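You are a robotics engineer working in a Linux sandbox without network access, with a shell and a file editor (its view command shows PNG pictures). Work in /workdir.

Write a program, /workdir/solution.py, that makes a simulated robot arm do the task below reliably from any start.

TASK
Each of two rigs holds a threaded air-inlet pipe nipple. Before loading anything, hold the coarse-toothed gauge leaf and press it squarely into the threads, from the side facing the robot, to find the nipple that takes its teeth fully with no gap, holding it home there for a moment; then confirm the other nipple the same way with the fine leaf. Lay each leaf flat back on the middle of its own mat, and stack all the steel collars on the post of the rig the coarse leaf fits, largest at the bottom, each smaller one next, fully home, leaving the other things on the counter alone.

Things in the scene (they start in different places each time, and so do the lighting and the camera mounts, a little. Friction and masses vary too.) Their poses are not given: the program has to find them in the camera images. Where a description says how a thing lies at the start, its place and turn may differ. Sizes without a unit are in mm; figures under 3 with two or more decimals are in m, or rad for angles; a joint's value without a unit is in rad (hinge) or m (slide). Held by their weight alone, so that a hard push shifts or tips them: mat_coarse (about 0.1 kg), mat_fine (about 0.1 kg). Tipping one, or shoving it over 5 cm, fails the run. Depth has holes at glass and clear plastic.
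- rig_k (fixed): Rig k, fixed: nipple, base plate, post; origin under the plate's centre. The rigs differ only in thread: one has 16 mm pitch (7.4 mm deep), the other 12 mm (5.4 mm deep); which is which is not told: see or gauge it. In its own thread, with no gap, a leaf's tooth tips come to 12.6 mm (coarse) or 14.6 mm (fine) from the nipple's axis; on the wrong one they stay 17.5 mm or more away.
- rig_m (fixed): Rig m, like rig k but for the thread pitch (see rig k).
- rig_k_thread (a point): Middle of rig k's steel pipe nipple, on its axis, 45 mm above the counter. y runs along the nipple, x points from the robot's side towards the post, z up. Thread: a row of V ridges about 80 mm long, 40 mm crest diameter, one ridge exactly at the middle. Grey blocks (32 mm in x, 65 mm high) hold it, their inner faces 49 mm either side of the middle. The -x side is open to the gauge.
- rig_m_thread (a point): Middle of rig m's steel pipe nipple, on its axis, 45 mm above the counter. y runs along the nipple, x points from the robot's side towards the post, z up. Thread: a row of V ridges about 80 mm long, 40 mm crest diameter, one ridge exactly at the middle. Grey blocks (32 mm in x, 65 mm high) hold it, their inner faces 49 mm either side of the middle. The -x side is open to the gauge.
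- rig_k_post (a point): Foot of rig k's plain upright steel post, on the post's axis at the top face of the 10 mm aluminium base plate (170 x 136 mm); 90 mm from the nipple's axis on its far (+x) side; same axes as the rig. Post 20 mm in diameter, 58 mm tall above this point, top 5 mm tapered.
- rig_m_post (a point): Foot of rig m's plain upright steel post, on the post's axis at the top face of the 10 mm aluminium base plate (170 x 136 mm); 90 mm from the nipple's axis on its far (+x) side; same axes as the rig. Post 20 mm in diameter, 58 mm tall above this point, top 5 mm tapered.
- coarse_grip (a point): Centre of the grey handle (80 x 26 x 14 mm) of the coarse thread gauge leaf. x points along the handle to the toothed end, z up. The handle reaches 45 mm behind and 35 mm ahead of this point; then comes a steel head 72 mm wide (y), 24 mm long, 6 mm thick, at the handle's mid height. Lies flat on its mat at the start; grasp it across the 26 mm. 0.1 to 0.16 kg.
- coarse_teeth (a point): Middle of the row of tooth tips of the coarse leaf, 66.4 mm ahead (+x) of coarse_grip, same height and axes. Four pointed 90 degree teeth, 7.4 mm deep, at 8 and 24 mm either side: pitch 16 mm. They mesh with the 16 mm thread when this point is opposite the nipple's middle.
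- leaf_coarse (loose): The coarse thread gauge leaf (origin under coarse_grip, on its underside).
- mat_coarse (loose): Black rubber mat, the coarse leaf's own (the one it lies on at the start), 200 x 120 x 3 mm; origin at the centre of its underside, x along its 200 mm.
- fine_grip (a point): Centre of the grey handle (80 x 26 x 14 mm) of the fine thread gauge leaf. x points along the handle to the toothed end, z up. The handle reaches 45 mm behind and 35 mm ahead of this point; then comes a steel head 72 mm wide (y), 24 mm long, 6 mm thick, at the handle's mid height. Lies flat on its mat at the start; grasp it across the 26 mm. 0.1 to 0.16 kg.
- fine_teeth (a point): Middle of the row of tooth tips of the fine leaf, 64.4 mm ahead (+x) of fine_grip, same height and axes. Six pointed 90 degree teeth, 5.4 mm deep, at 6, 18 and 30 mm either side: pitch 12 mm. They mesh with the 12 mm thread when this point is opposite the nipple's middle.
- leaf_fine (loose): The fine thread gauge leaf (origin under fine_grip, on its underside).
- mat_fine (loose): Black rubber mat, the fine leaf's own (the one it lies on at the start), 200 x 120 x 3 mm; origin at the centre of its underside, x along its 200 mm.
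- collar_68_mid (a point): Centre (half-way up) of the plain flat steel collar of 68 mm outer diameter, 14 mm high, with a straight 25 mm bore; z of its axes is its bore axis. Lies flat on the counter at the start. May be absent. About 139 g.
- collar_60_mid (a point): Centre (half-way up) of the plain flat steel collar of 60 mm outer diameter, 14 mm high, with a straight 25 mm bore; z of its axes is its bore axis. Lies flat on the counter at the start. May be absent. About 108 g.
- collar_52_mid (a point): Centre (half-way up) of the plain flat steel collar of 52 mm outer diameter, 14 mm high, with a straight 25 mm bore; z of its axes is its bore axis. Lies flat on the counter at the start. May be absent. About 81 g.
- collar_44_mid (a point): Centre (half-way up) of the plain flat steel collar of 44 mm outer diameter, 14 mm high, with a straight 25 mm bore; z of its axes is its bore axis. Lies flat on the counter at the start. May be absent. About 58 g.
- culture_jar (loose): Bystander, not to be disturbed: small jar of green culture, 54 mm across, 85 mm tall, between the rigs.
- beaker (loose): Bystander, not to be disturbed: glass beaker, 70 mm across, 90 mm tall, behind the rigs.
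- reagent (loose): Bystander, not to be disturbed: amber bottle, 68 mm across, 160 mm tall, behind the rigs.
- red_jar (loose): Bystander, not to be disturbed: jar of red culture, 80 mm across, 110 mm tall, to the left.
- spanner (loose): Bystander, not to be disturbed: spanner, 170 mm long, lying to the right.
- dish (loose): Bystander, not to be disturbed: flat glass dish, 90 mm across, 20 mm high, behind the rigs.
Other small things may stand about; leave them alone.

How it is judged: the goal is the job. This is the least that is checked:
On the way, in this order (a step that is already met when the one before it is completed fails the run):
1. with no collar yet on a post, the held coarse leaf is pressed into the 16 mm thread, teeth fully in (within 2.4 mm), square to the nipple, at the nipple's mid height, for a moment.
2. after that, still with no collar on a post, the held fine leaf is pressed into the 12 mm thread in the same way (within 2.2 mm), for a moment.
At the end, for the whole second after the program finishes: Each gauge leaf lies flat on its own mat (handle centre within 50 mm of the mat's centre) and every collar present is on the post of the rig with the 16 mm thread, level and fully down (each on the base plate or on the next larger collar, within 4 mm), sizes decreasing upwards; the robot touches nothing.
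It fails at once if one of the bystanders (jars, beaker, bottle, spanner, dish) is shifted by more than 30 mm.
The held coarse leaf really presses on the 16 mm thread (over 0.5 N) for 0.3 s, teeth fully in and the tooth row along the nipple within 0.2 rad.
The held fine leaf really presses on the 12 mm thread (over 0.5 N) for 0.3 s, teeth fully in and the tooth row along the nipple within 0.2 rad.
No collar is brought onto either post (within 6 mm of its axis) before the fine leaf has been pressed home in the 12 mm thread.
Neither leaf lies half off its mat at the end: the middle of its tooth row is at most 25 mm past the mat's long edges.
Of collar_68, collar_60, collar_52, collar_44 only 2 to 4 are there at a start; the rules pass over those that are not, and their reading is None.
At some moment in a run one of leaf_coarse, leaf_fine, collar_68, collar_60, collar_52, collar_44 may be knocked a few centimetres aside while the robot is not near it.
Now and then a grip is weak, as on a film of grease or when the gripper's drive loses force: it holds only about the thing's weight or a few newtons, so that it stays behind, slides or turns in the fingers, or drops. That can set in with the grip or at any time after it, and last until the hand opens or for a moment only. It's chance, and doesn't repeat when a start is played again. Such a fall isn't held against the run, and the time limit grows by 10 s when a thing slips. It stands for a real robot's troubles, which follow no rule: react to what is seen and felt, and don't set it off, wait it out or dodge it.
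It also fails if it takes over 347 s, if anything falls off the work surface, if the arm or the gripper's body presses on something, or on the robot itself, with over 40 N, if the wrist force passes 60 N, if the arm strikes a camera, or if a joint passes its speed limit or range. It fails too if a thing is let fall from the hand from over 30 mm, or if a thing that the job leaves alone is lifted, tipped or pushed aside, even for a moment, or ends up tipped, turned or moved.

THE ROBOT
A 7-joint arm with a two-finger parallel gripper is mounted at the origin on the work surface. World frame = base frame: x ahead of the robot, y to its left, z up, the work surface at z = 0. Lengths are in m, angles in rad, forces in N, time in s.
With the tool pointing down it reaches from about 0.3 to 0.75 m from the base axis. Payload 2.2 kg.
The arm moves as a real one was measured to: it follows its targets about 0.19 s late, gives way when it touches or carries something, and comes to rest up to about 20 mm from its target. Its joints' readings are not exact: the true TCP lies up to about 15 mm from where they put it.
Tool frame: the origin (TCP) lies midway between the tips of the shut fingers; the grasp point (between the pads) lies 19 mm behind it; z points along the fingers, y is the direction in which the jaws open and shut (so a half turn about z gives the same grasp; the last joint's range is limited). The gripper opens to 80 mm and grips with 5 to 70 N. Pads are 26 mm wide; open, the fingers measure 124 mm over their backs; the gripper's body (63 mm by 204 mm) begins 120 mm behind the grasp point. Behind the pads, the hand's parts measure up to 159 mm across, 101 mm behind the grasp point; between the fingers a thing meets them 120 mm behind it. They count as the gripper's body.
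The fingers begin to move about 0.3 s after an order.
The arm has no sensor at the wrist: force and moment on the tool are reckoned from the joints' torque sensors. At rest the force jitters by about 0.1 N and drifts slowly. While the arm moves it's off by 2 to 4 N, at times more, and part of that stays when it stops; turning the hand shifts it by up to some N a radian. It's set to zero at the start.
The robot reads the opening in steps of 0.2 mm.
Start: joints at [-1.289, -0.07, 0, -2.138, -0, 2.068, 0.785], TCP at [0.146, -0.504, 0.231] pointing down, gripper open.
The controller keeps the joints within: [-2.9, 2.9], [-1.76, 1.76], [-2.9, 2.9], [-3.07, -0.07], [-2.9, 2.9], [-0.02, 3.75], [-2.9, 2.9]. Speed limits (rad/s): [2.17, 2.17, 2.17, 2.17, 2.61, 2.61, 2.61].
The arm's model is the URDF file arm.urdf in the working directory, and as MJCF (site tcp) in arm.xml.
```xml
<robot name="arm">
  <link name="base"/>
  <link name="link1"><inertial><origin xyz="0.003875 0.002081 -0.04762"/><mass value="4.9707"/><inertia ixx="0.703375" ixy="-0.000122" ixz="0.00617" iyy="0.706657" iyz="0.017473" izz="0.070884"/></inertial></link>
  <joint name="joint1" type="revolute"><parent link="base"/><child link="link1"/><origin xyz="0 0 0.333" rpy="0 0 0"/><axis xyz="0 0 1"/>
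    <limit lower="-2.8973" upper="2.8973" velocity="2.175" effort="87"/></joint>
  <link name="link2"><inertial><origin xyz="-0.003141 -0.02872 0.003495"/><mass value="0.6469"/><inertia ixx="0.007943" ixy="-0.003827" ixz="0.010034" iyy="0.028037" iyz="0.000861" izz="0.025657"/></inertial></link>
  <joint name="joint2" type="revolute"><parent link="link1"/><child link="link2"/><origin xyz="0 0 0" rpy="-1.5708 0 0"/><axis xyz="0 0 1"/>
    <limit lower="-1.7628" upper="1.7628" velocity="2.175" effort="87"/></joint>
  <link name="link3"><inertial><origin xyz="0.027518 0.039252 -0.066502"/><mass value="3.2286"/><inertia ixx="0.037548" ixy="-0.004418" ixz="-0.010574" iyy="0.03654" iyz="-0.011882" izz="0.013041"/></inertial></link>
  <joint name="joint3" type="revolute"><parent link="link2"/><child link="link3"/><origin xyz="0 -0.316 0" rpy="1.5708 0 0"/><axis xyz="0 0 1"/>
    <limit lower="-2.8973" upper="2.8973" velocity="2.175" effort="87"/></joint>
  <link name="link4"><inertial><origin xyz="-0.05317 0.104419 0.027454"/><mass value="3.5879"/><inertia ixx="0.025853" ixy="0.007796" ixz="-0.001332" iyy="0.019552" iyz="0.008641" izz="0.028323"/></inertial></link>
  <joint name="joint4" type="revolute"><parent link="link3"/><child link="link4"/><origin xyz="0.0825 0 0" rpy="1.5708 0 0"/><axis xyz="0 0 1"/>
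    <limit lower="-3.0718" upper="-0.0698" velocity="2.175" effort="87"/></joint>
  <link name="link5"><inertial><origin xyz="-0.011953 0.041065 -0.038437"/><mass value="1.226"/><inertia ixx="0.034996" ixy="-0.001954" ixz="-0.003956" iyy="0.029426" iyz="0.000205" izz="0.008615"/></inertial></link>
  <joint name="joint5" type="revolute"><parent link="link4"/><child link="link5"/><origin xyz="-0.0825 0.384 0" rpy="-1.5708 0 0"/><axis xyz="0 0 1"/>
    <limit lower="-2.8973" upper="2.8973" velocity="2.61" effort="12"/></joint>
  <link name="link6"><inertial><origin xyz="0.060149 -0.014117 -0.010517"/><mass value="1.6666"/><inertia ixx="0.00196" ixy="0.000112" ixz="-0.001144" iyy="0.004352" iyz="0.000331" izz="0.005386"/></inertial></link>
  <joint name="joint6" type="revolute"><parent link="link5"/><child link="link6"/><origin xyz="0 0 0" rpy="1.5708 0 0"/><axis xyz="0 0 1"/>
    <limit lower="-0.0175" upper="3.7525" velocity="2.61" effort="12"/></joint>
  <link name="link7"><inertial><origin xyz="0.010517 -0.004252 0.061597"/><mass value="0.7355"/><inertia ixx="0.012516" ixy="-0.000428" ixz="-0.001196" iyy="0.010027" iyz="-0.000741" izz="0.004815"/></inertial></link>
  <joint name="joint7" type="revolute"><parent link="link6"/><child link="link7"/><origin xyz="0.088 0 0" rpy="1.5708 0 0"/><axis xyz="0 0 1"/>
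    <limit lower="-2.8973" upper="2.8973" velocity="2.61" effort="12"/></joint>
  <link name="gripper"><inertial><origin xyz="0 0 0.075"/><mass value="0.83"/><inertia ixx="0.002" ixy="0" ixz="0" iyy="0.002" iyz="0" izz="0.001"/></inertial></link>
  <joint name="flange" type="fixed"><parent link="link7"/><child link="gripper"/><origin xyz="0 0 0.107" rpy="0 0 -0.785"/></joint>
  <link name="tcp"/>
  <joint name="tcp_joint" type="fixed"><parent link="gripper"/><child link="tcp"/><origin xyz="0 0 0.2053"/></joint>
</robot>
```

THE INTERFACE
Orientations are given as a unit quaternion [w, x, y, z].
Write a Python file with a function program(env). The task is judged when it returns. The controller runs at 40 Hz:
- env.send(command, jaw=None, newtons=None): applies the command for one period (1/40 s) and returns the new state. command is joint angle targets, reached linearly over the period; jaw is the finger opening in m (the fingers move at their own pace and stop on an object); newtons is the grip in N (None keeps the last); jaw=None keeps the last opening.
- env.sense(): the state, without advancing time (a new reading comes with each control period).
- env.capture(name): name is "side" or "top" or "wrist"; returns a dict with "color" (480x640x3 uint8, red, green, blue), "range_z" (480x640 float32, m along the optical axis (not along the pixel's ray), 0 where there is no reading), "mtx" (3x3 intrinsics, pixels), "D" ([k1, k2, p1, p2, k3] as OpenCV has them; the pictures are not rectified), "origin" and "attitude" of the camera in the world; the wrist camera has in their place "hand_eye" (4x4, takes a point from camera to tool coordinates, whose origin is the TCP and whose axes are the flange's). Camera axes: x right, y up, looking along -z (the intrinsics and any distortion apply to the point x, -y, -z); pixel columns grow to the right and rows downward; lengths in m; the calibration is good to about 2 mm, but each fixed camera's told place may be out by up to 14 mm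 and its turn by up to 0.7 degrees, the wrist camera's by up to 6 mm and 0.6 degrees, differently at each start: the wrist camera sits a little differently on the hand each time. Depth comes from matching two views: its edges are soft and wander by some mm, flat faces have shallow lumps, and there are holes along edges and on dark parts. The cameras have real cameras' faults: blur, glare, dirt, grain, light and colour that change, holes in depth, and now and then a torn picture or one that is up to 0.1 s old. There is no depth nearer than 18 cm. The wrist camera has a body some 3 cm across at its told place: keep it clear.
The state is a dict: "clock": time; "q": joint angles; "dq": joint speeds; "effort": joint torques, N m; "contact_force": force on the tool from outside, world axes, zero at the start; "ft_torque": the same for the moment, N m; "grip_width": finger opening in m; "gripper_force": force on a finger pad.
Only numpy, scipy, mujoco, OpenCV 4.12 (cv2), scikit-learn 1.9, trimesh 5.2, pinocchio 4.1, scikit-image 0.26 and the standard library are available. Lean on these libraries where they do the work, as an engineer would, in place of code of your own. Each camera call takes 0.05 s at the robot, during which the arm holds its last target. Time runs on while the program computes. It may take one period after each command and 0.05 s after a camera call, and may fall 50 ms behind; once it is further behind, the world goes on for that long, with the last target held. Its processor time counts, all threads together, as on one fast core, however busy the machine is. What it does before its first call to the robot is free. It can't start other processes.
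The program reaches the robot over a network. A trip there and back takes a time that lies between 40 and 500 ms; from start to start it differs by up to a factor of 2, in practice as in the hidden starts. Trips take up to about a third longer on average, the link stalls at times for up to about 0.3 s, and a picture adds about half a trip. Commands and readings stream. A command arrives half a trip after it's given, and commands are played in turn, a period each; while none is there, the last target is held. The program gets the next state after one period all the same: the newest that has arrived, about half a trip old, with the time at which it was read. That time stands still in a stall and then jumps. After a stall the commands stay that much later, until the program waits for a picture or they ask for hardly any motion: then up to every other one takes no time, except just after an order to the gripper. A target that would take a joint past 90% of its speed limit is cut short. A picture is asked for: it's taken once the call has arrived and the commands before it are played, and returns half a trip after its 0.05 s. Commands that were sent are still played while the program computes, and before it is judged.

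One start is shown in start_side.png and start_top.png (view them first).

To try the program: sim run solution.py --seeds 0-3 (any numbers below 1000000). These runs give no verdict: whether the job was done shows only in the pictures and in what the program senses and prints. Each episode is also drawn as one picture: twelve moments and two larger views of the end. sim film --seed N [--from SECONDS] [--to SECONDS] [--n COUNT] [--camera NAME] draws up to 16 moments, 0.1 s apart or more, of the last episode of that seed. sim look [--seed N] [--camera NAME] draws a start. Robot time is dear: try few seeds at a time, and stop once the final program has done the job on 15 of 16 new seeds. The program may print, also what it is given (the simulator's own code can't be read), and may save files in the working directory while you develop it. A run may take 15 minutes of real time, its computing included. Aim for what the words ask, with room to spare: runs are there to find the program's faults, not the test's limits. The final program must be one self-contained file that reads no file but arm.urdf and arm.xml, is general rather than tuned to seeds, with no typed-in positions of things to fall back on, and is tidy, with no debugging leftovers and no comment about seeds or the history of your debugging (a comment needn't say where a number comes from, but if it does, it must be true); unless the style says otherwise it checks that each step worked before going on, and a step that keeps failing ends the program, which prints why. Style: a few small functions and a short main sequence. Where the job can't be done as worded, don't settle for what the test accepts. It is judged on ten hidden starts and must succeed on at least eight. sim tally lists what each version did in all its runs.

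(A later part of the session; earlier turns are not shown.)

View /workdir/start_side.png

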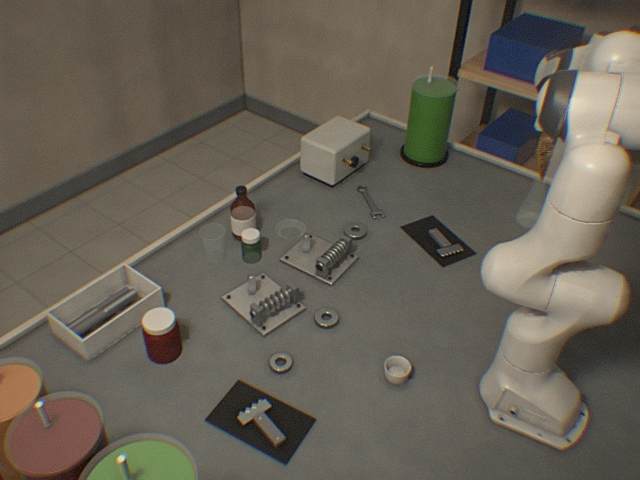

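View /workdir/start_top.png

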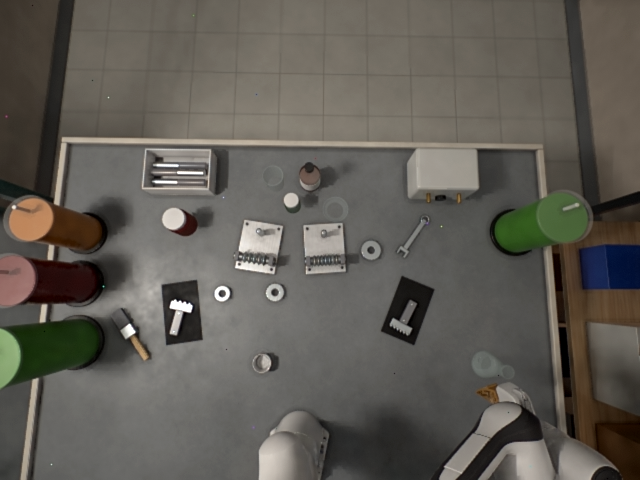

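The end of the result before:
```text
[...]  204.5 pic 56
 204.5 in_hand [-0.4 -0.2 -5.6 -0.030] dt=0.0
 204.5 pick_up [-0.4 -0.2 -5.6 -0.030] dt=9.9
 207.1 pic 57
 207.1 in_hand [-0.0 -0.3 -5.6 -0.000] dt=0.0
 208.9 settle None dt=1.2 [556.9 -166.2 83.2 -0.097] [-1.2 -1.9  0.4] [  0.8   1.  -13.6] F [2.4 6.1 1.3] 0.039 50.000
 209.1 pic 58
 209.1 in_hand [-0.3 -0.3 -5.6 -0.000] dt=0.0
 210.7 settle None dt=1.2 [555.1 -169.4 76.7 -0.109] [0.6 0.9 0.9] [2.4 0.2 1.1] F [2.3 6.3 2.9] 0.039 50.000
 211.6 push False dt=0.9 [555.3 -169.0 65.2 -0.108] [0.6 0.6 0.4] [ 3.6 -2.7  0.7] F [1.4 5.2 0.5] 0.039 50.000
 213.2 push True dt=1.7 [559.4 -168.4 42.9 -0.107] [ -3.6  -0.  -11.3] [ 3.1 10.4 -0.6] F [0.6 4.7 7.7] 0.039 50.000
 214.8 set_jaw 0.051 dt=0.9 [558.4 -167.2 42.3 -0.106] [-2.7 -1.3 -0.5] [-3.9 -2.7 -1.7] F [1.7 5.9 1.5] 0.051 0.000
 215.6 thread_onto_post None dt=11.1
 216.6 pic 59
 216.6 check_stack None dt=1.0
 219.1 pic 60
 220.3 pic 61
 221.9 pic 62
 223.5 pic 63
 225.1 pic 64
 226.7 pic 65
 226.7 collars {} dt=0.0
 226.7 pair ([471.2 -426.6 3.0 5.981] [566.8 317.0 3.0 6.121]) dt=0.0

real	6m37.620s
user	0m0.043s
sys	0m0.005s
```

View /workdir/pics/film_12_1.png

```bash
cd /workdir; cat > tr.py <<'E'
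import numpy as np,sys
np.set_printoptions(precision=1,suppress=True,linewidth=200,sign=' ')
T=np.load(f'd/{sys.argv[1]}/T.npy')
for r in T[(T[:,0]>float(sys.argv[2]))&(T[:,0]<float(sys.argv[3]))][::int(sys.argv[4])]:
    print(f'{r[0]:.2f}',r[1:4]*1e3,'e',r[5:8]*1e3,r[8:11]*1e3,'F',r[11:14],f'{r[14]*1e3:.1f} {r[15]:.0f}','trim',(r[23:30]*1e3).round(),r[30])
E
python tr.py 2259220 36.8 49 5; python tr.py 2259220 187.4 191.5 4
```

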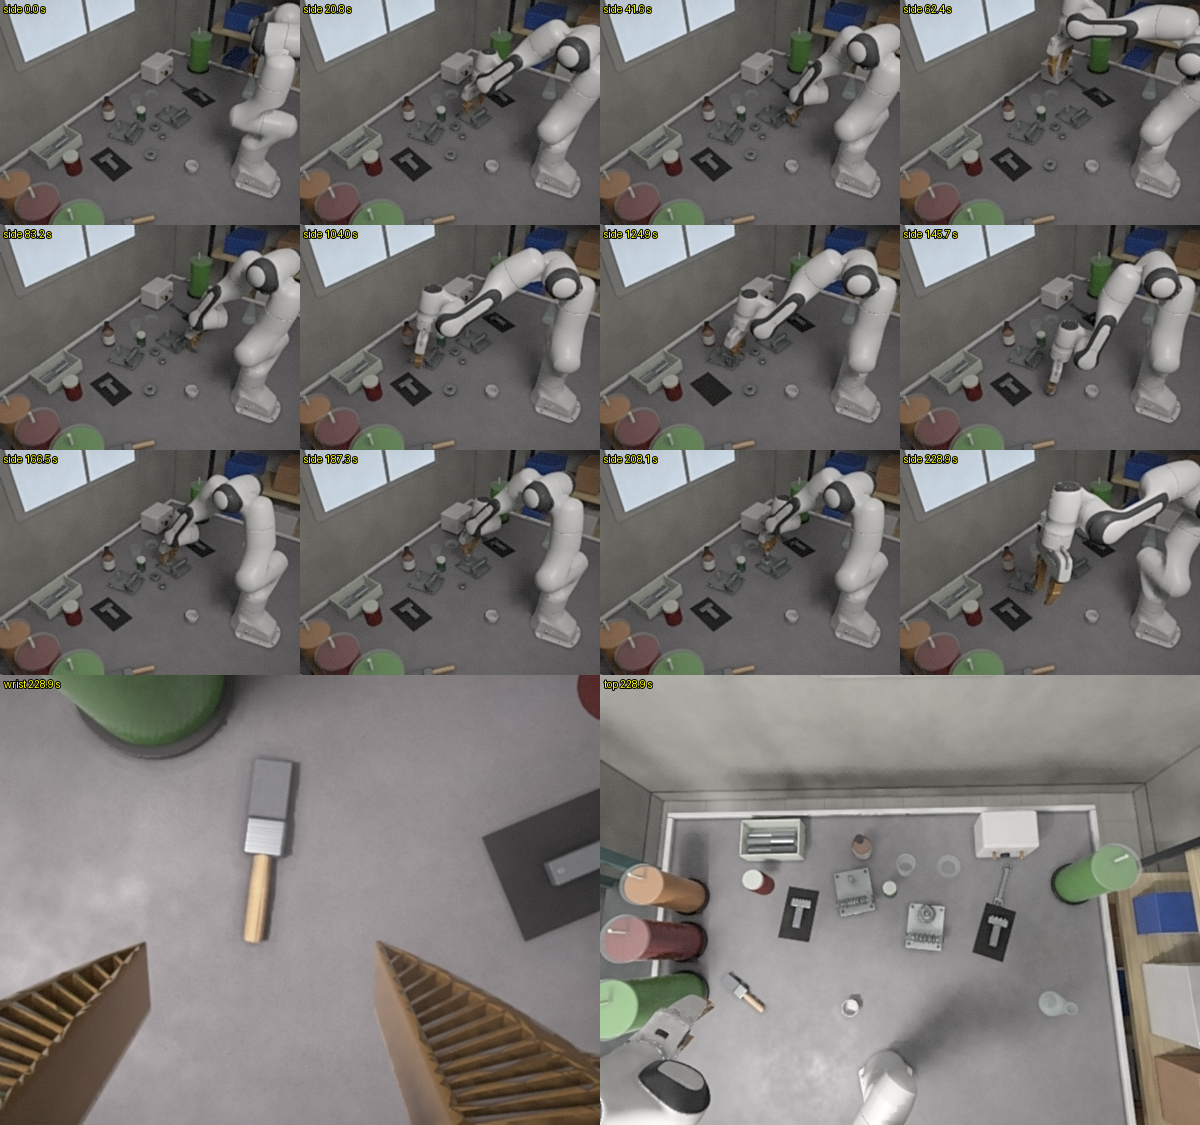

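```text
37.03 [ 365.8 -143.1   61.1] e [ 5.7 -1.5  4.3] [ 4.2 -9.2 -1.6] F [ 1.2  3.9 -0.4] 23.3 50 trim [ -7.   8.   1.   0.  -9.  23. -10.] 3.0
37.17 [ 368.  -143.1   57.8] e [ 5.7 -1.5  4.3] [ 4.2 -9.2 -1.6] F [ 1.2  4.  -0.3] 23.3 50 trim [ -4.   8.  -3.   7.  -6.  19. -14.] 3.0
37.29 [ 372.  -143.    51.9] e [ 5.7 -1.5  4.2] [ 4.2 -9.  -1.6] F [ 1.4  4.3 -0.2] 23.3 50 trim [ -1.   8.  -9.  12.  -1.  16. -19.] 3.0
37.40 [ 376.  -142.9   46. ] e [ 5.6 -0.1  2.2] [ 7.  -6.8  1. ] F [ 1.6  6.1 -2.5] 23.3 50 trim [  1.   8. -12.  15.   2.  14. -23.] 3.0
37.54 [ 378.2 -142.9   42.7] e [ 3.8  2.3 -3. ] [ 7.5  3.7  3. ] F [ 0.1  5.  -0.7] 23.3 50 trim [  3.  11. -13.  16.   4.  14. -24.] 3.0
37.67 [ 378.2 -142.9   42.6] e [ 2.8  3.9 -6.3] [ 6.8  9.3 -5.2] F [-0.1  4.5 -0. ] 23.3 50 trim [ -1.  13.  -5.  18.  -2.  12. -13.] 3.0
37.79 [ 378.2 -142.9   42.6] e [ 2.8  4.7 -5.3] [  4.    7.7 -11.6] F [ 0.8  5.7 -0.5] 23.3 50 trim [-3. 15.  6. 17. -5. 13.  3.] 3.0
37.92 [ 378.2 -142.9   42.6] e [ 2.3  4.3 -0.9] [  2.2   0.6 -16.5] F [ 1.7  5.4 -0.3] 23.3 50 trim [-6. 16. 12. 17. -7. 15. 16.] 3.0
38.05 [ 378.2 -142.9   42.6] e [ 1.1  2.7  1.5] [  0.7  -4.  -16.8] F [ 1.6  5.3  0.1] 23.3 50 trim [-8. 14. 16. 15. -8. 16. 25.] 3.0
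38.17 [ 378.2 -142.9   42.6] e [ 0.3  1.5  1.8] [ -0.7  -4.6 -12.5] F [ 1.5  5.1  0. ] 23.3 50 trim [-7. 10. 17. 13. -7. 16. 27.] 3.0
38.30 [ 378.2 -142.9   42.6] e [-0.1  1.1  1.7] [-1.9 -4.  -5.2] F [ 3.2  3.3 -0.9] 23.3 50 trim [-8.  6. 18. 11. -7. 17. 29.] 3.0
38.41 [ 378.2 -142.9   42.6] e [-0.3  1.2  1.6] [-2.3 -3.1 -1.5] F [ 2.5  1.9 -0.9] 23.3 50 trim [-9.  2. 21.  8. -9. 18. 33.] 3.0
38.54 [ 378.2 -142.9   42.6] e [-0.6  1.4  1.4] [-2.2 -2.   1. ] F [ 1.8  3.6 -0.7] 23.3 50 trim [-10.  -3.  24.   5. -12.  18.  37.] 3.0
38.67 [ 378.2 -142.9   42.6] e [-1.   1.4  1.2] [-1.8 -1.   2.5] F [ 1.9  4.9  0.3] 23.3 50 trim [-11.  -7.  26.   2. -14.  18.  40.] 3.0
38.79 [ 378.2 -142.9   42.6] e [-1.3  1.2  1. ] [-1.2 -0.4  3.1] F [ 1.1  4.7  0.3] 23.3 50 trim [-12. -11.  28.  -1. -17.  18.  41.] 3.0
38.92 [ 378.2 -142.9   42.6] e [-1.8  0.6  0.9] [-0.6 -0.1  2.6] F [ 1.4  4.1 -0.2] 23.3 50 trim [-13. -15.  28.  -4. -18.  16.  40.] 3.0
38.92 [ 378.2 -142.9   42.6] e [-1.8  0.6  0.9] [-0.6 -0.1  2.6] F [ 1.4  4.1 -0.2] 23.3 50 trim [-13. -15.  28.  -4. -18.  16.  40.] 3.0
39.17 [ 378.2 -142.9   42.6] e [-2.2 -0.3  0.9] [ 0.2 -0.5  0.2] F [ 0.9  5.7  0.3] 23.3 50 trim [-13. -16.  27.  -4. -18.  16.  40.] 3.0
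39.29 [ 378.2 -142.9   42.6] e [-2.2 -0.3  0.9] [ 0.3 -0.5 -0.1] F [ 1.   5.4  0.2] 23.3 50 trim [-13. -20.  26.  -7. -18.  15.  38.] 3.0
39.40 [ 378.2 -142.9   42.6] e [-2.2 -0.3  0.9] [ 0.4 -0.5 -0.3] F [ 0.8  5.2  0.5] 23.3 50 trim [-14. -24.  25. -10. -17.  14.  36.] 3.0
39.54 [ 378.2 -142.9   42.6] e [-2.2 -0.3  0.9] [ 0.4 -0.6 -0.4] F [ 0.6  5.3  0.4] 23.3 50 trim [-14. -29.  23. -13. -17.  12.  34.] 3.0
39.67 [ 378.2 -142.9   42.6] e [-2.2 -0.3  0.9] [ 0.4 -0.6 -0.4] F [ 0.5  5.6  0.5] 23.3 50 trim [-14. -33.  22. -17. -16.  11.  32.] 3.0
39.79 [ 378.2 -142.9   42.6] e [-2.2 -0.3  0.9] [ 0.4 -0.5 -0.4] F [ 0.7  5.6  0.3] 23.3 50 trim [-14. -38.  21. -20. -16.  10.  31.] 3.0
39.85 [ 378.2 -142.9   42.6] e [-2.2 -0.3  0.9] [ 0.4 -0.6 -0.4] F [ 0.6  5.5  0.2] 23.3 50 trim [-15. -40.  20. -22. -16.   9.  30.] 3.0
40.05 [ 378.2 -142.9   42.6] e [-2.3 -0.3  0.6] [ 0.6  0.1 -0.4] F [ 1.   4.9 -0.1] 23.3 50 trim [-14. -43.  18. -24. -14.   9.  27.] 3.0
40.16 [ 378.2 -142.9   42.6] e [-1.9 -0.4  0.3] [ 0.8  0.5 -0.4] F [ 1.   5.1  0.6] 23.3 50 trim [-14. -44.  17. -25. -14.   8.  26.] 3.0
40.30 [ 378.2 -142.9   42.6] e [-1.1 -0.7 -0. ] [ 1.1  1.1 -0.4] F [ 0.1  4.8 -1.5] 23.3 50 trim [-14. -44.  16. -24. -13.   7.  25.] 3.0
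40.42 [ 378.2 -142.9   42.6] e [-0.3 -1.  -0.2] [ 1.2  1.4 -0.4] F [ 0.6  6.2 -0.6] 23.3 50 trim [-15. -43.  15. -23. -13.   6.  24.] 3.0
40.54 [ 378.2 -142.9   42.6] e [ 0.2 -1.1 -0.4] [ 1.3  1.7 -0.4] F [ 1.4  5.7 -0.6] 23.3 50 trim [-15. -42.  14. -22. -13.   5.  22.] 3.0
40.67 [ 378.2 -142.9   42.6] e [ 0.2 -1.1 -0.5] [ 1.4  2.  -0.4] F [ 2.   5.4 -0.1] 23.3 50 trim [-15. -40.  12. -20. -13.   3.  21.] 3.0
40.79 [ 378.2 -142.9   42.6] e [ 0.2 -1.1 -0.6] [ 1.4  2.  -0.4] F [ 2.2  5.5 -0.5] 23.3 50 trim [-15. -38.  11. -18. -12.   2.  19.] 3.0
40.92 [ 378.2 -142.9   42.6] e [ 0.2 -1.1 -0.6] [ 1.4  2.  -0.4] F [ 2.5  5.5 -0.4] 23.3 50 trim [-15. -36.   9. -16. -12.   1.  17.] 3.0
41.04 [ 378.2 -142.9   42.6] e [ 0.3 -0.9 -0.6] [ 1.3  2.   0.4] F [ 2.7  5.4 -0.4] 23.3 50 trim [-16. -34.   8. -14. -12.  -0.  16.] 3.0
41.46 [ 382.9 -143.5   42.2] e [ 0.7  0.2 -0.5] [ 0.8  2.2  3.5] F [ 0.8  5.7  0.9] 23.3 50 trim [-15. -33.   8. -13. -12.  -1.  15.] 3.0
41.62 [ 385.  -143.8   42. ] e [ 0.7  0.2 -0.5] [ 0.8  2.2  3.5] F [ 0.9  5.8  0.6] 23.3 50 trim [-15. -32.   8. -12. -12.  -2.  14.] 3.0
41.75 [ 385.  -143.8   42. ] e [ 2.9 -0.1 -0.8] [ 1.2  1.6  1.8] F [ 0.7  5.7  0.9] 23.3 50 trim [-14. -28.   8.  -8. -12.  -3.  14.] 3.0
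41.88 [ 385.  -143.8   42. ] e [ 7.3 -0.7 -1.4] [ 2.2  0.8 -1.9] F [ 0.6  5.5 -0.2] 23.3 50 trim [-13. -23.   7.  -4. -11.  -3.  13.] 3.0
42.01 [ 385.  -143.8   42. ] e [ 6.5 -0.4 -1.9] [ 2.6  2.2 -1.9] F [ 1.8  7.3 -0.3] 23.3 50 trim [-11. -17.   5.  -1.  -7.  -2.  11.] 3.0
42.14 [ 385.  -143.8   42. ] e [ 5.5 -0.1 -2.5] [ 3.2  3.7 -1.9] F [ 0.3  5.4 -0.6] 23.3 50 trim [ -8. -10.   4.   3.  -4.  -1.  10.] 3.0
42.26 [ 385.  -143.8   42. ] e [ 4.6  0.2 -3.1] [ 3.7  5.2 -1.9] F [-0.5  5.4 -0.7] 23.3 50 trim [-6. -3.  2.  8. -1.  0.  9.] 3.0
42.38 [ 385.  -143.8   42. ] e [ 4.   0.4 -3.3] [ 3.8  5.7 -1.9] F [ 0.7  6.1 -0.3] 23.3 50 trim [-4.  6.  1. 12.  2.  1.  9.] 3.0
42.51 [ 385.  -143.8   42. ] e [ 3.7  0.6 -2.7] [ 3.3  4.4 -1.9] F [ 0.5  6.3 -1.5] 23.3 50 trim [-3.  8.  1. 15.  3. -1.  9.] 3.0
42.64 [ 385.  -143.8   42. ] e [ 3.4  0.8 -1.2] [ 2.2  1.3 -1.5] F [-0.5  5.7  0.3] 23.3 50 trim [-3. 13.  3. 19.  3. -2. 12.] 3.0
42.76 [ 385.  -143.8   42. ] e [ 3.1  0.9  0.2] [ 1.1 -1.6 -1.4] F [-0.5  3.5 -1.2] 23.3 50 trim [-2. 14.  3. 20.  4. -2. 13.] 3.0
42.88 [ 385.  -143.8   42. ] e [ 2.3  1.2  1.2] [ 0.4 -3.5 -1.4] F [-1.3  3.8 -1.5] 23.3 50 trim [ 0. 13.  4. 20.  6. -1. 14.] 3.0
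42.99 [ 385.  -143.8   42. ] e [ 1.4  1.5  1.5] [ 0.2 -4.  -1.4] F [-0.1  4.8  0.2] 23.3 50 trim [ 2. 10.  4. 18.  9. -1. 15.] 3.0
43.12 [ 385.  -143.8   42. ] e [ 0.6  1.7  1.7] [ 0.1 -4.1 -1.5] F [-0.7  5.   0.3] 23.3 50 trim [ 3.  6.  5. 16. 10. -0. 16.] 3.0
43.26 [ 385.  -143.8   42. ] e [ 0.1  1.4  1.6] [ 0.2 -3.9 -2.5] F [-0.8  5.8 -0.5] 23.3 50 trim [ 4.  2.  5. 14. 12. -0. 16.] 3.0
43.39 [ 385.  -143.8   42. ] e [-0.1  0.8  1.6] [-0.  -3.9 -3.1] F [ 0.6  4.7 -0.5] 23.3 50 trim [ 5. -2.  5. 12. 14. -0. 17.] 3.0
43.52 [ 385.  -143.8   42. ] e [-0.3  0.3  1.6] [-0.4 -3.8 -3.1] F [ 2.   4.6 -1. ] 23.3 50 trim [ 5. -5.  5. 10. 15.  0. 18.] 3.0
43.62 [ 385.  -143.8   42. ] e [-0.4 -0.   1.6] [-0.7 -3.8 -2.7] F [ 1.5  4.8 -1.9] 23.3 50 trim [ 5. -9.  5.  8. 15.  0. 18.] 3.0
43.76 [ 385.  -143.8   42. ] e [-0.4 -0.1  1.6] [-1.  -3.7 -1.8] F [ 1.9  3.9 -2.3] 23.3 50 trim [  5. -13.   5.   6.  16.   1.  19.] 3.0
43.89 [ 385.  -143.8   42. ] e [-0.5 -0.1  1.6] [-1.3 -3.7 -0.6] F [ 2.4  3.5 -1.3] 23.3 50 trim [  5. -16.   5.   4.  16.   1.  19.] 3.0
44.00 [ 385.  -143.8   42. ] e [-0.5 -0.1  1.6] [-1.5 -3.6  0.3] F [ 1.7  3.3 -1. ] 23.3 50 trim [  5. -20.   4.   2.  17.   1.  18.] 3.0
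44.14 [ 385.  -143.8   42. ] e [-0.4 -0.1  1.6] [-1.7 -3.6  1. ] F [ 1.8  3.5 -0.8] 23.3 50 trim [  5. -24.   4.  -1.  17.   2.  17.] 3.0
44.26 [ 385.  -143.8   42. ] e [-0.5 -0.1  1.6] [-1.7 -3.6  1.1] F [ 1.9  3.6 -0.8] 23.3 50 trim [  5. -28.   4.  -3.  17.   2.  16.] 3.0
44.38 [ 385.  -143.8   42. ] e [-0.6 -0.1  1.4] [-1.6 -3.2  1.2] F [ 0.8  4.2 -0.9] 23.3 50 trim [  7. -30.   2.  -5.  19.   3.  14.] 3.0
44.52 [ 385.  -143.8   42. ] e [-1.1  0.1  0.7] [-1.  -1.5  1.2] F [ 1.2  4.  -2.4] 23.3 50 trim [  6. -32.   3.  -7.  19.   4.  13.] 3.0
44.63 [ 385.  -143.8   42. ] e [-1.6  0.3 -0.2] [-0.4  0.5  1.4] F [ 1.7  4.3 -3.4] 23.3 50 trim [  6. -34.   2.  -9.  19.   4.  12.] 3.0
44.75 [ 385.  -143.8   42. ] e [-2.   0.4 -0.8] [-0.   2.   1.7] F [ 0.5  4.5 -3.8] 23.3 50 trim [  7. -35.   2. -11.  19.   5.  11.] 3.0
44.88 [ 385.  -143.8   42. ] e [-2.2  0.6 -1.1] [ 0.2  2.7  1.8] F [ 0.7  3.4 -2.2] 23.3 50 trim [  7. -36.   2. -13.  19.   5.  10.] 3.0
45.00 [ 385.  -143.8   42. ] e [-2.2  0.6 -1.2] [ 0.3  2.9  2. ] F [ 1.2  3.6 -1.7] 23.3 50 trim [  7. -36.   1. -16.  19.   5.   9.] 3.0
45.13 [ 385.  -143.8   42. ] e [-2.2  0.7 -1.2] [ 0.2  2.9  2.2] F [ 0.7  3.4 -1.8] 23.3 50 trim [  7. -37.   1. -18.  19.   6.   8.] 3.0
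45.26 [ 385.  -143.8   42. ] e [-2.   0.7 -1.1] [ 0.1  2.6  2.4] F [ 0.6  3.7 -0.7] 23.3 50 trim [  6. -37.   2. -19.  17.   5.   8.] 3.0
45.38 [ 385.  -143.8   42. ] e [-1.2  0.5 -0.6] [-0.3  1.3  2.5] F [ 3.6  4.7 -0.9] 23.3 50 trim [  7. -37.   2. -19.  17.   5.   8.] 3.0
45.50 [ 385.  -143.8   42. ] e [-0.2  0.2  0.1] [-0.9 -0.3  2.5] F [ 2.2  4.8 -2.1] 23.3 50 trim [  7. -38.   2. -20.  17.   5.   6.] 3.0
45.62 [ 385.1 -143.8   42. ] e [ 0.4 -0.1  0.5] [-1.2 -1.3  2.4] F [ 0.9  3.8 -1.2] 23.3 50 trim [  7. -38.   1. -20.  17.   5.   5.] 3.0
45.77 [ 386.1 -143.9   42. ] e [ 0.6 -0.3  0.6] [-1.3 -1.7  2.1] F [ 1.3  2.8 -1.1] 23.3 50 trim [  7. -39.   1. -20.  17.   5.   4.] 3.0
45.88 [ 387.8 -144.1   42. ] e [ 0.5 -0.4  0.6] [-1.3 -1.7  1.7] F [ 0.7  3.  -0.9] 23.3 50 trim [  8. -39.   1. -20.  17.   6.   3.] 3.0
46.01 [ 390.  -144.4   42. ] e [ 1.  -0.7  0.6] [-1.3 -1.7  1.2] F [-0.1  3.4 -0.9] 23.3 50 trim [  7. -39.   1. -19.  16.   6.   2.] 3.0
46.14 [ 392.3 -144.6   42. ] e [ 2.4 -1.2  0.6] [-1.3 -1.7  0.3] F [ 0.1  4.4 -1.4] 23.3 50 trim [  7. -38.   1. -17.  15.   6.   2.] 3.0
46.18 [ 394.3 -144.8   42. ] e [ 4.4 -1.6  0.7] [-1.3 -1.7 -0.1] F [-0.   3.1 -1.6] 23.3 50 trim [  7. -37.   1. -15.  15.   6.   3.] 3.0
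46.39 [ 395.8 -145.    42. ] e [ 5.8 -2.3  0.3] [-1.  -0.8 -1.7] F [-0.   3.3 -0.4] 23.3 50 trim [  5. -34.   0. -12.  13.   6.   3.] 3.0
46.51 [ 396.4 -145.1   42. ] e [ 6.3 -2.2 -0.8] [-0.1  1.9 -2.3] F [ 0.7  3.6 -1.9] 23.3 50 trim [  3. -31.   2.  -9.  11.   6.   5.] 3.0
46.63 [ 396.4 -145.1   42. ] e [ 5.7 -1.8 -2.3] [ 1.1  5.6 -2.7] F [-0.3  3.7 -1.6] 23.3 50 trim [  2. -26.   4.  -5.   8.   7.  10.] 1.0
46.77 [ 396.4 -145.1   42. ] e [ 4.4 -1.1 -3.8] [ 2.3  9.4 -2.7] F [ 2.   5.6 -1.1] 23.3 50 trim [  0. -18.   7.   2.   4.   7.  16.] 1.0
46.88 [ 396.4 -145.1   42. ] e [ 3.  -0.7 -4.8] [ 3.1 11.9 -2.7] F [ 1.7  5.1 -1.2] 23.3 50 trim [-2. -8. 10. 10.  0.  6. 22.] 1.0
47.01 [ 396.4 -145.1   42. ] e [ 1.6 -0.2 -5.7] [ 3.9 14.2 -2.5] F [-0.6  4.6 -0.5] 23.3 50 trim [-5.  4. 13. 18. -5.  5. 28.] 1.0
47.13 [ 396.4 -145.1   42. ] e [ 0.2  0.2 -6.3] [ 3.9 15.8 -0.8] F [-0.3  5.2 -0.2] 23.3 50 trim [ -7.  18.  16.  28. -10.   4.  33.] 1.0
47.26 [ 396.4 -145.1   42. ] e [-1.1  0.6 -5.7] [  3.   15.1   1.3] F [-2.   6.3 -0.6] 23.3 50 trim [-12.  24.  20.  36. -19.  -0.  41.] 1.0
47.39 [ 396.4 -145.1   42. ] e [-0.7  0.2 -3. ] [ 0.8  9.1  2.6] F [-3.   4.5  0.8] 23.3 50 trim [-12.  28.  20.  40. -20.  -1.  41.] 1.0
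47.52 [ 396.4 -145.1   42. ] e [-0.7 -0.2  0.1] [-0.7  2.3  2.7] F [-1.5  4.   0.9] 23.3 50 trim [-11.  30.  21.  44. -20.  -1.  41.] 1.0
47.63 [ 396.4 -145.1   42. ] e [-0.8 -0.4  2.5] [-1.9 -3.1  2.9] F [-1.9  3.8  0.4] 23.3 50 trim [-12.  27.  21.  43. -23.  -2.  42.] 1.0
47.76 [ 396.4 -145.1   42. ] e [-1.1 -0.3  4. ] [-2.7 -6.1  2.7] F [-1.9  4.8  1.3] 23.3 50 trim [-13.  19.  22.  40. -25.  -4.  42.] 1.0
47.88 [ 396.4 -145.1   42. ] e [-1.3 -0.3  4.8] [-3.  -7.9  2.1] F [-2.5  4.9  0.9] 23.3 50 trim [-14.  10.  22.  37. -27.  -6.  43.] 1.0
47.99 [ 396.4 -145.1   42. ] e [-1.4 -0.3  4.9] [-2.8 -8.2  1.7] F [-2.5  4.5  1.2] 23.3 50 trim [-15.   0.  22.  33. -29.  -7.  43.] 1.0
48.13 [ 396.4 -145.1   42. ] e [-1.4 -0.4  4.9] [-2.6 -8.3  1.3] F [-3.   3.7  1.6] 23.3 50 trim [-15.  -9.  22.  29. -30.  -9.  43.] 1.0
48.27 [ 396.4 -145.1   42. ] e [-1.4 -0.3  4.9] [-2.2 -8.5  0.7] F [-2.7  3.6  1.9] 23.3 50 trim [-16. -19.  22.  25. -30. -10.  43.] 1.0
48.39 [ 396.4 -145.1   42. ] e [-1.4 -0.3  4.9] [-1.9 -8.6  0.1] F [-2.7  4.1  1.7] 23.3 50 trim [-16. -29.  22.  21. -30. -12.  42.] 1.0
48.50 [ 396.4 -145.1   42. ] e [-1.5 -0.2  4.7] [-1.5 -8.2 -0.4] F [-3.9  4.6  0.9] 23.3 50 trim [-16. -39.  22.  17. -29. -14.  41.] 1.0
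48.62 [ 396.4 -145.1   42. ] e [-1.6 -0.1  4.5] [-1.2 -7.9 -0.6] F [-5.7  4.6 -0.2] 23.3 50 trim [-15. -37.  20.  16. -28. -13.  39.] -1.0
48.76 [ 396.4 -145.1   42. ] e [-1.6 -0.1  4. ] [-1.1 -7.2 -0.5] F [-4.9  4.5 -2.1] 23.3 50 trim [-15. -37.  20.  16. -28. -13.  39.] -1.0
48.88 [ 396.4 -145.1   42. ] e [-1.5 -0.1  3.4] [-1.  -6.2 -0.4] F [-4.8  3.8 -1.8] 23.3 50 trim [-15. -37.  20.  16. -28. -13.  39.] -1.0
187.43 [ 556.4 -168.3   77.4] e [-1.   0.5 -0.3] [ 3.2  3.  -3.2] F [ 0.5  5.5 -0.7] 55.2 50 trim [ 11.  -1.  -5.  14.  10. -19.  14.] 3.0
187.53 [ 556.4 -168.3   76.4] e [-0.9  0.5 -0.1] [ 3.1  2.7 -3.2] F [ 0.4  6.3  0.6] 55.2 50 trim [ 11.  -2.  -5.  14.  11. -21.  14.] 2.0
187.63 [ 556.4 -168.3   74.4] e [-0.8  0.4  0.2] [ 3.   2.3 -3.2] F [ 0.7  5.6  0.6] 55.2 50 trim [ 11.  -2.  -5.  14.  12. -23.  15.] 2.0
187.75 [ 556.4 -168.3   72.4] e [-0.7  0.4  0.4] [ 2.9  1.9 -3.2] F [-0.4  5.   0.9] 55.2 50 trim [ 11.  -3.  -5.  14.  13. -24.  16.] 2.0
187.85 [ 556.4 -168.3   70.4] e [-0.4  0.3  0.2] [ 2.5  0.6 -3.2] F [ 0.   4.7  1.4] 55.2 50 trim [ 11.  -3.  -5.  14.  14. -25.  16.] 2.0
187.94 [ 556.4 -168.3   68.4] e [ 0.3  0.1 -0.4] [ 1.8 -1.8 -3.1] F [ 0.7  5.3  0.9] 55.2 50 trim [ 10.  -3.  -5.  14.  15. -25.  16.] 2.0
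188.03 [ 556.4 -168.3   66.4] e [ 1.1 -0.1 -0.5] [ 0.3 -4.8 -2.4] F [ 2.8  5.8  0.1] 55.2 50 trim [ 10.  -2.  -4.  14.  16. -23.  16.] 2.0
188.14 [ 556.4 -168.3   64.4] e [ 2.1 -0.5  0. ] [-1.9 -8.6 -0.8] F [ 1.2  4.   0.6] 55.2 50 trim [ 10.  -2.  -4.  13.  18. -19.  15.] 2.0
188.24 [ 556.4 -168.3   62.4] e [ 3.  -0.8  0.2] [ -3.9 -11.8   0.7] F [ 2.9  4.8  2.4] 55.2 50 trim [ 10.  -0.  -3.  13.  19. -13.  14.] 2.0
188.34 [ 556.4 -168.3   60.4] e [ 2.7 -0.8 -1.5] [ -5.1 -11.7   2.5] F [ 2.5  4.3  0.8] 55.2 50 trim [ 9. -0. -3. 10. 20. -5. 12.] 2.0
188.44 [ 556.4 -168.3   58.4] e [ 2.5 -0.7 -3.1] [ -5.9 -10.8   4.2] F [ 3.4  5.5  0.6] 55.2 50 trim [10. -0. -3.  8. 19.  2. 11.] 0.0
188.54 [ 556.4 -168.3   56.4] e [ 2.2 -0.5 -3.2] [ -6.1 -10.    5.8] F [ 2.9  5.1  0.4] 55.2 50 trim [10. -2. -2.  3. 19.  9.  9.] 0.0
188.64 [ 556.4 -168.3   54.4] e [ 2.  -0.4 -2.2] [-6.1 -9.9  6.9] F [ 2.3  5.7  0.8] 55.2 50 trim [ 9. -3. -2. -1. 19. 17.  6.] 0.0
188.75 [ 556.4 -168.3   52.4] e [ 1.6 -0.1 -0.7] [-5.  -9.2  7.1] F [ 1.2  5.8  2.5] 55.2 50 trim [ 8. -4. -0. -3. 21. 21.  2.] 0.0
188.83 [ 556.4 -168.3   50.4] e [ 0.9  0.2 -0.5] [-3.7 -7.2  7.3] F [ 1.1  5.4  2.1] 55.2 50 trim [ 7. -4.  1. -4. 22. 22. -3.] 0.0
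188.93 [ 556.4 -168.3   48.4] e [-0.1  0.5 -0.3] [-1.9 -3.8  7.7] F [ 1.1  5.2  0.6] 55.2 50 trim [ 6. -4.  2. -5. 24. 23. -7.] 0.0
189.05 [ 556.4 -168.3   46.4] e [-1.   0.8 -0.1] [-1.  -1.1  8.8] F [ 2.6  5.8  0.9] 55.2 50 trim [  4.  -4.   3.  -5.  25.  23. -12.] 0.0
189.14 [ 556.4 -168.3   44.4] e [-1.2  0.9 -0.4] [-0.7 -0.   9.8] F [ 1.2  3.6  0.5] 55.2 50 trim [  3.  -4.   4.  -5.  26.  23. -16.] 0.0
189.25 [ 556.4 -168.3   42.4] e [-1.3  0.8 -0.4] [-0.8  0.7 10.9] F [ 0.1  4.1  0.1] 55.2 50 trim [  1.  -4.   6.  -5.  27.  23. -21.] 0.0
189.35 [ 556.4 -168.3   40.4] e [-1.4  0.6 -0.4] [-1.   1.  11.6] F [ 1.8  6.8 -0.7] 55.2 50 trim [ -0.  -4.   8.  -4.  28.  22. -27.] 0.0
189.44 [ 556.4 -168.3   38.4] e [-1.4  0.4 -0.7] [-1.3  1.1 12.1] F [-0.6  6.8  2.1] 55.2 50 trim [ -2.  -4.   9.  -4.  29.  22. -33.] 0.0
189.53 [ 556.4 -168.3   36.4] e [-1.5  0.  -0.8] [-1.4  1.1 10.9] F [ 1.8  3.9  1.4] 55.2 50 trim [ -2.  -4.   9.  -3.  28.  21. -34.] 0.0
189.63 [ 556.4 -168.3   34.4] e [-1.5 -0.2 -0.8] [-1.2  0.8  7.7] F [ 1.4  5.1  0.8] 55.2 50 trim [ -2.  -4.   9.  -3.  27.  21. -34.] 0.0
189.75 [ 556.4 -168.3   32.4] e [-1.3 -0.4 -0.5] [-0.6  0.4  3.2] F [ 0.6  6.9  0.6] 55.2 50 trim [ -2.  -4.   9.  -3.  26.  20. -34.] 0.0
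189.84 [ 556.4 -168.3   30.4] e [-1.2 -0.5 -0.6] [-0.1 -0.   1. ] F [ 1.8  4.8 -0.1] 55.2 50 trim [ -1.  -4.   9.  -3.  26.  20. -34.] 0.0
189.94 [ 556.4 -168.3   28.4] e [-1.1 -0.4 -0.6] [ 0.5 -0.4 -0.3] F [ 1.9  4.7 -0.1] 55.2 50 trim [ -2.  -4.   9.  -3.  27.  21. -34.] 0.0
189.98 [ 556.4 -168.3   26.4] e [-1.  -0.4 -1.8] [ 0.7 -0.5 -0.7] F [ 3.3  4.8  0.7] 55.2 50 trim [ -2.  -4.   9.  -3.  27.  21. -34.] 0.0
190.13 [ 556.4 -168.3   24.4] e [-0.8 -0.2 -0.8] [ 1.  -0.7 -1.3] F [ 2.9  4.5  0.4] 55.2 50 trim [ -2.  -4.   9.  -3.  27.  21. -35.] 0.0
190.25 [ 556.4 -168.3   22.4] e [-0.7 -0.2 -0.7] [ 1.1 -1.1 -1.5] F [ 2.2  5.7  0.2] 55.2 50 trim [ -3.  -4.  10.  -4.  28.  21. -35.] 0.0
190.34 [ 556.4 -168.3   20.4] e [-1.2 -0.1 -2.6] [ 1.5  0.9 -1.2] F [ 1.3  6.   2.1] 55.2 50 trim [ -3.  -4.  10.  -3.  29.  21. -35.] 0.0
190.42 [ 556.4 -168.3   18.4] e [-1.5  0.  -4.6] [ 1.6  2.3 -1. ] F [ 1.2  5.5  2. ] 55.2 50 trim [ -3.  -3.  10.  -3.  30.  19. -35.] 0.0
190.53 [ 556.4 -168.3   16.4] e [-2.3  0.2 -6.5] [ 1.8  5.2 -0.5] F [-0.3  7.3  3.1] 55.2 50 trim [ -3.  -3.  10.  -1.  29.  16. -34.] 0.0
190.64 [ 556.4 -168.3   14.4] e [-3.   0.3 -8.5] [ 1.9  8.1  0.2] F [-1.7  6.1  4. ] 55.2 50 trim [ -2.  -3.   9.   2.  27.  11. -33.] 0.0
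190.75 [ 556.4 -168.3   12.4] e [ -3.3   0.3 -10.4] [ 1.4  9.3  0.8] F [-3.   7.5  5.1] 55.2 50 trim [ -1.  -2.   7.   5.  25.   5. -31.] 0.0
190.83 [ 556.4 -168.3   10.4] e [ -3.2   0.3 -12.4] [ 0.9  9.4  1.1] F [-3.4  7.2  5.4] 55.2 50 trim [  1.  -1.   5.   9.  22.  -2. -28.] 0.0
190.94 [ 556.4 -168.3    8.4] e [ -3.2   0.3 -14.3] [ 0.3  9.6  1.4] F [-2.9  7.3  7. ] 55.2 50 trim [  3.  -1.   2.  12.  18.  -8. -25.] 0.0
191.05 [ 556.4 -168.3    6.4] e [ -3.2   0.3 -16.3] [ 0.1  9.5  1.5] F [-2.6  8.   8.4] 55.2 50 trim [  6.   0.  -1.  16.  14. -15. -22.] 0.0
191.15 [ 556.4 -168.3    5.4] e [ -3.2   0.3 -18.2] [ 0.   9.5  1.5] F [-2.8  8.   9.5] 55.2 50 trim [  7.   0.  -2.  16.  12. -17. -19.] -1.0
191.25 [ 556.4 -168.3    5.4] e [ -3.1   0.3 -20.2] [-0.   9.4  1.4] F [-3.   7.7 10.9] 55.2 50 trim [  7.   0.  -2.  16.  12. -17. -19.] -1.0
191.35 [ 556.4 -168.3    5.4] e [ -3.1   0.3 -22.1] [-0.   9.3  1.4] F [-3.6  7.7 12.1] 55.2 50 trim [  7.   0.  -2.  16.  12. -17. -19.] -1.0
191.44 [ 556.4 -168.3    6. ] e [ -3.1   0.2 -23.1] [-0.1  9.3  1.3] F [-3.9  7.2 12.8] 55.2 50 trim [  8.   1.  -4.  19.  10. -21. -19.] 0.0
```

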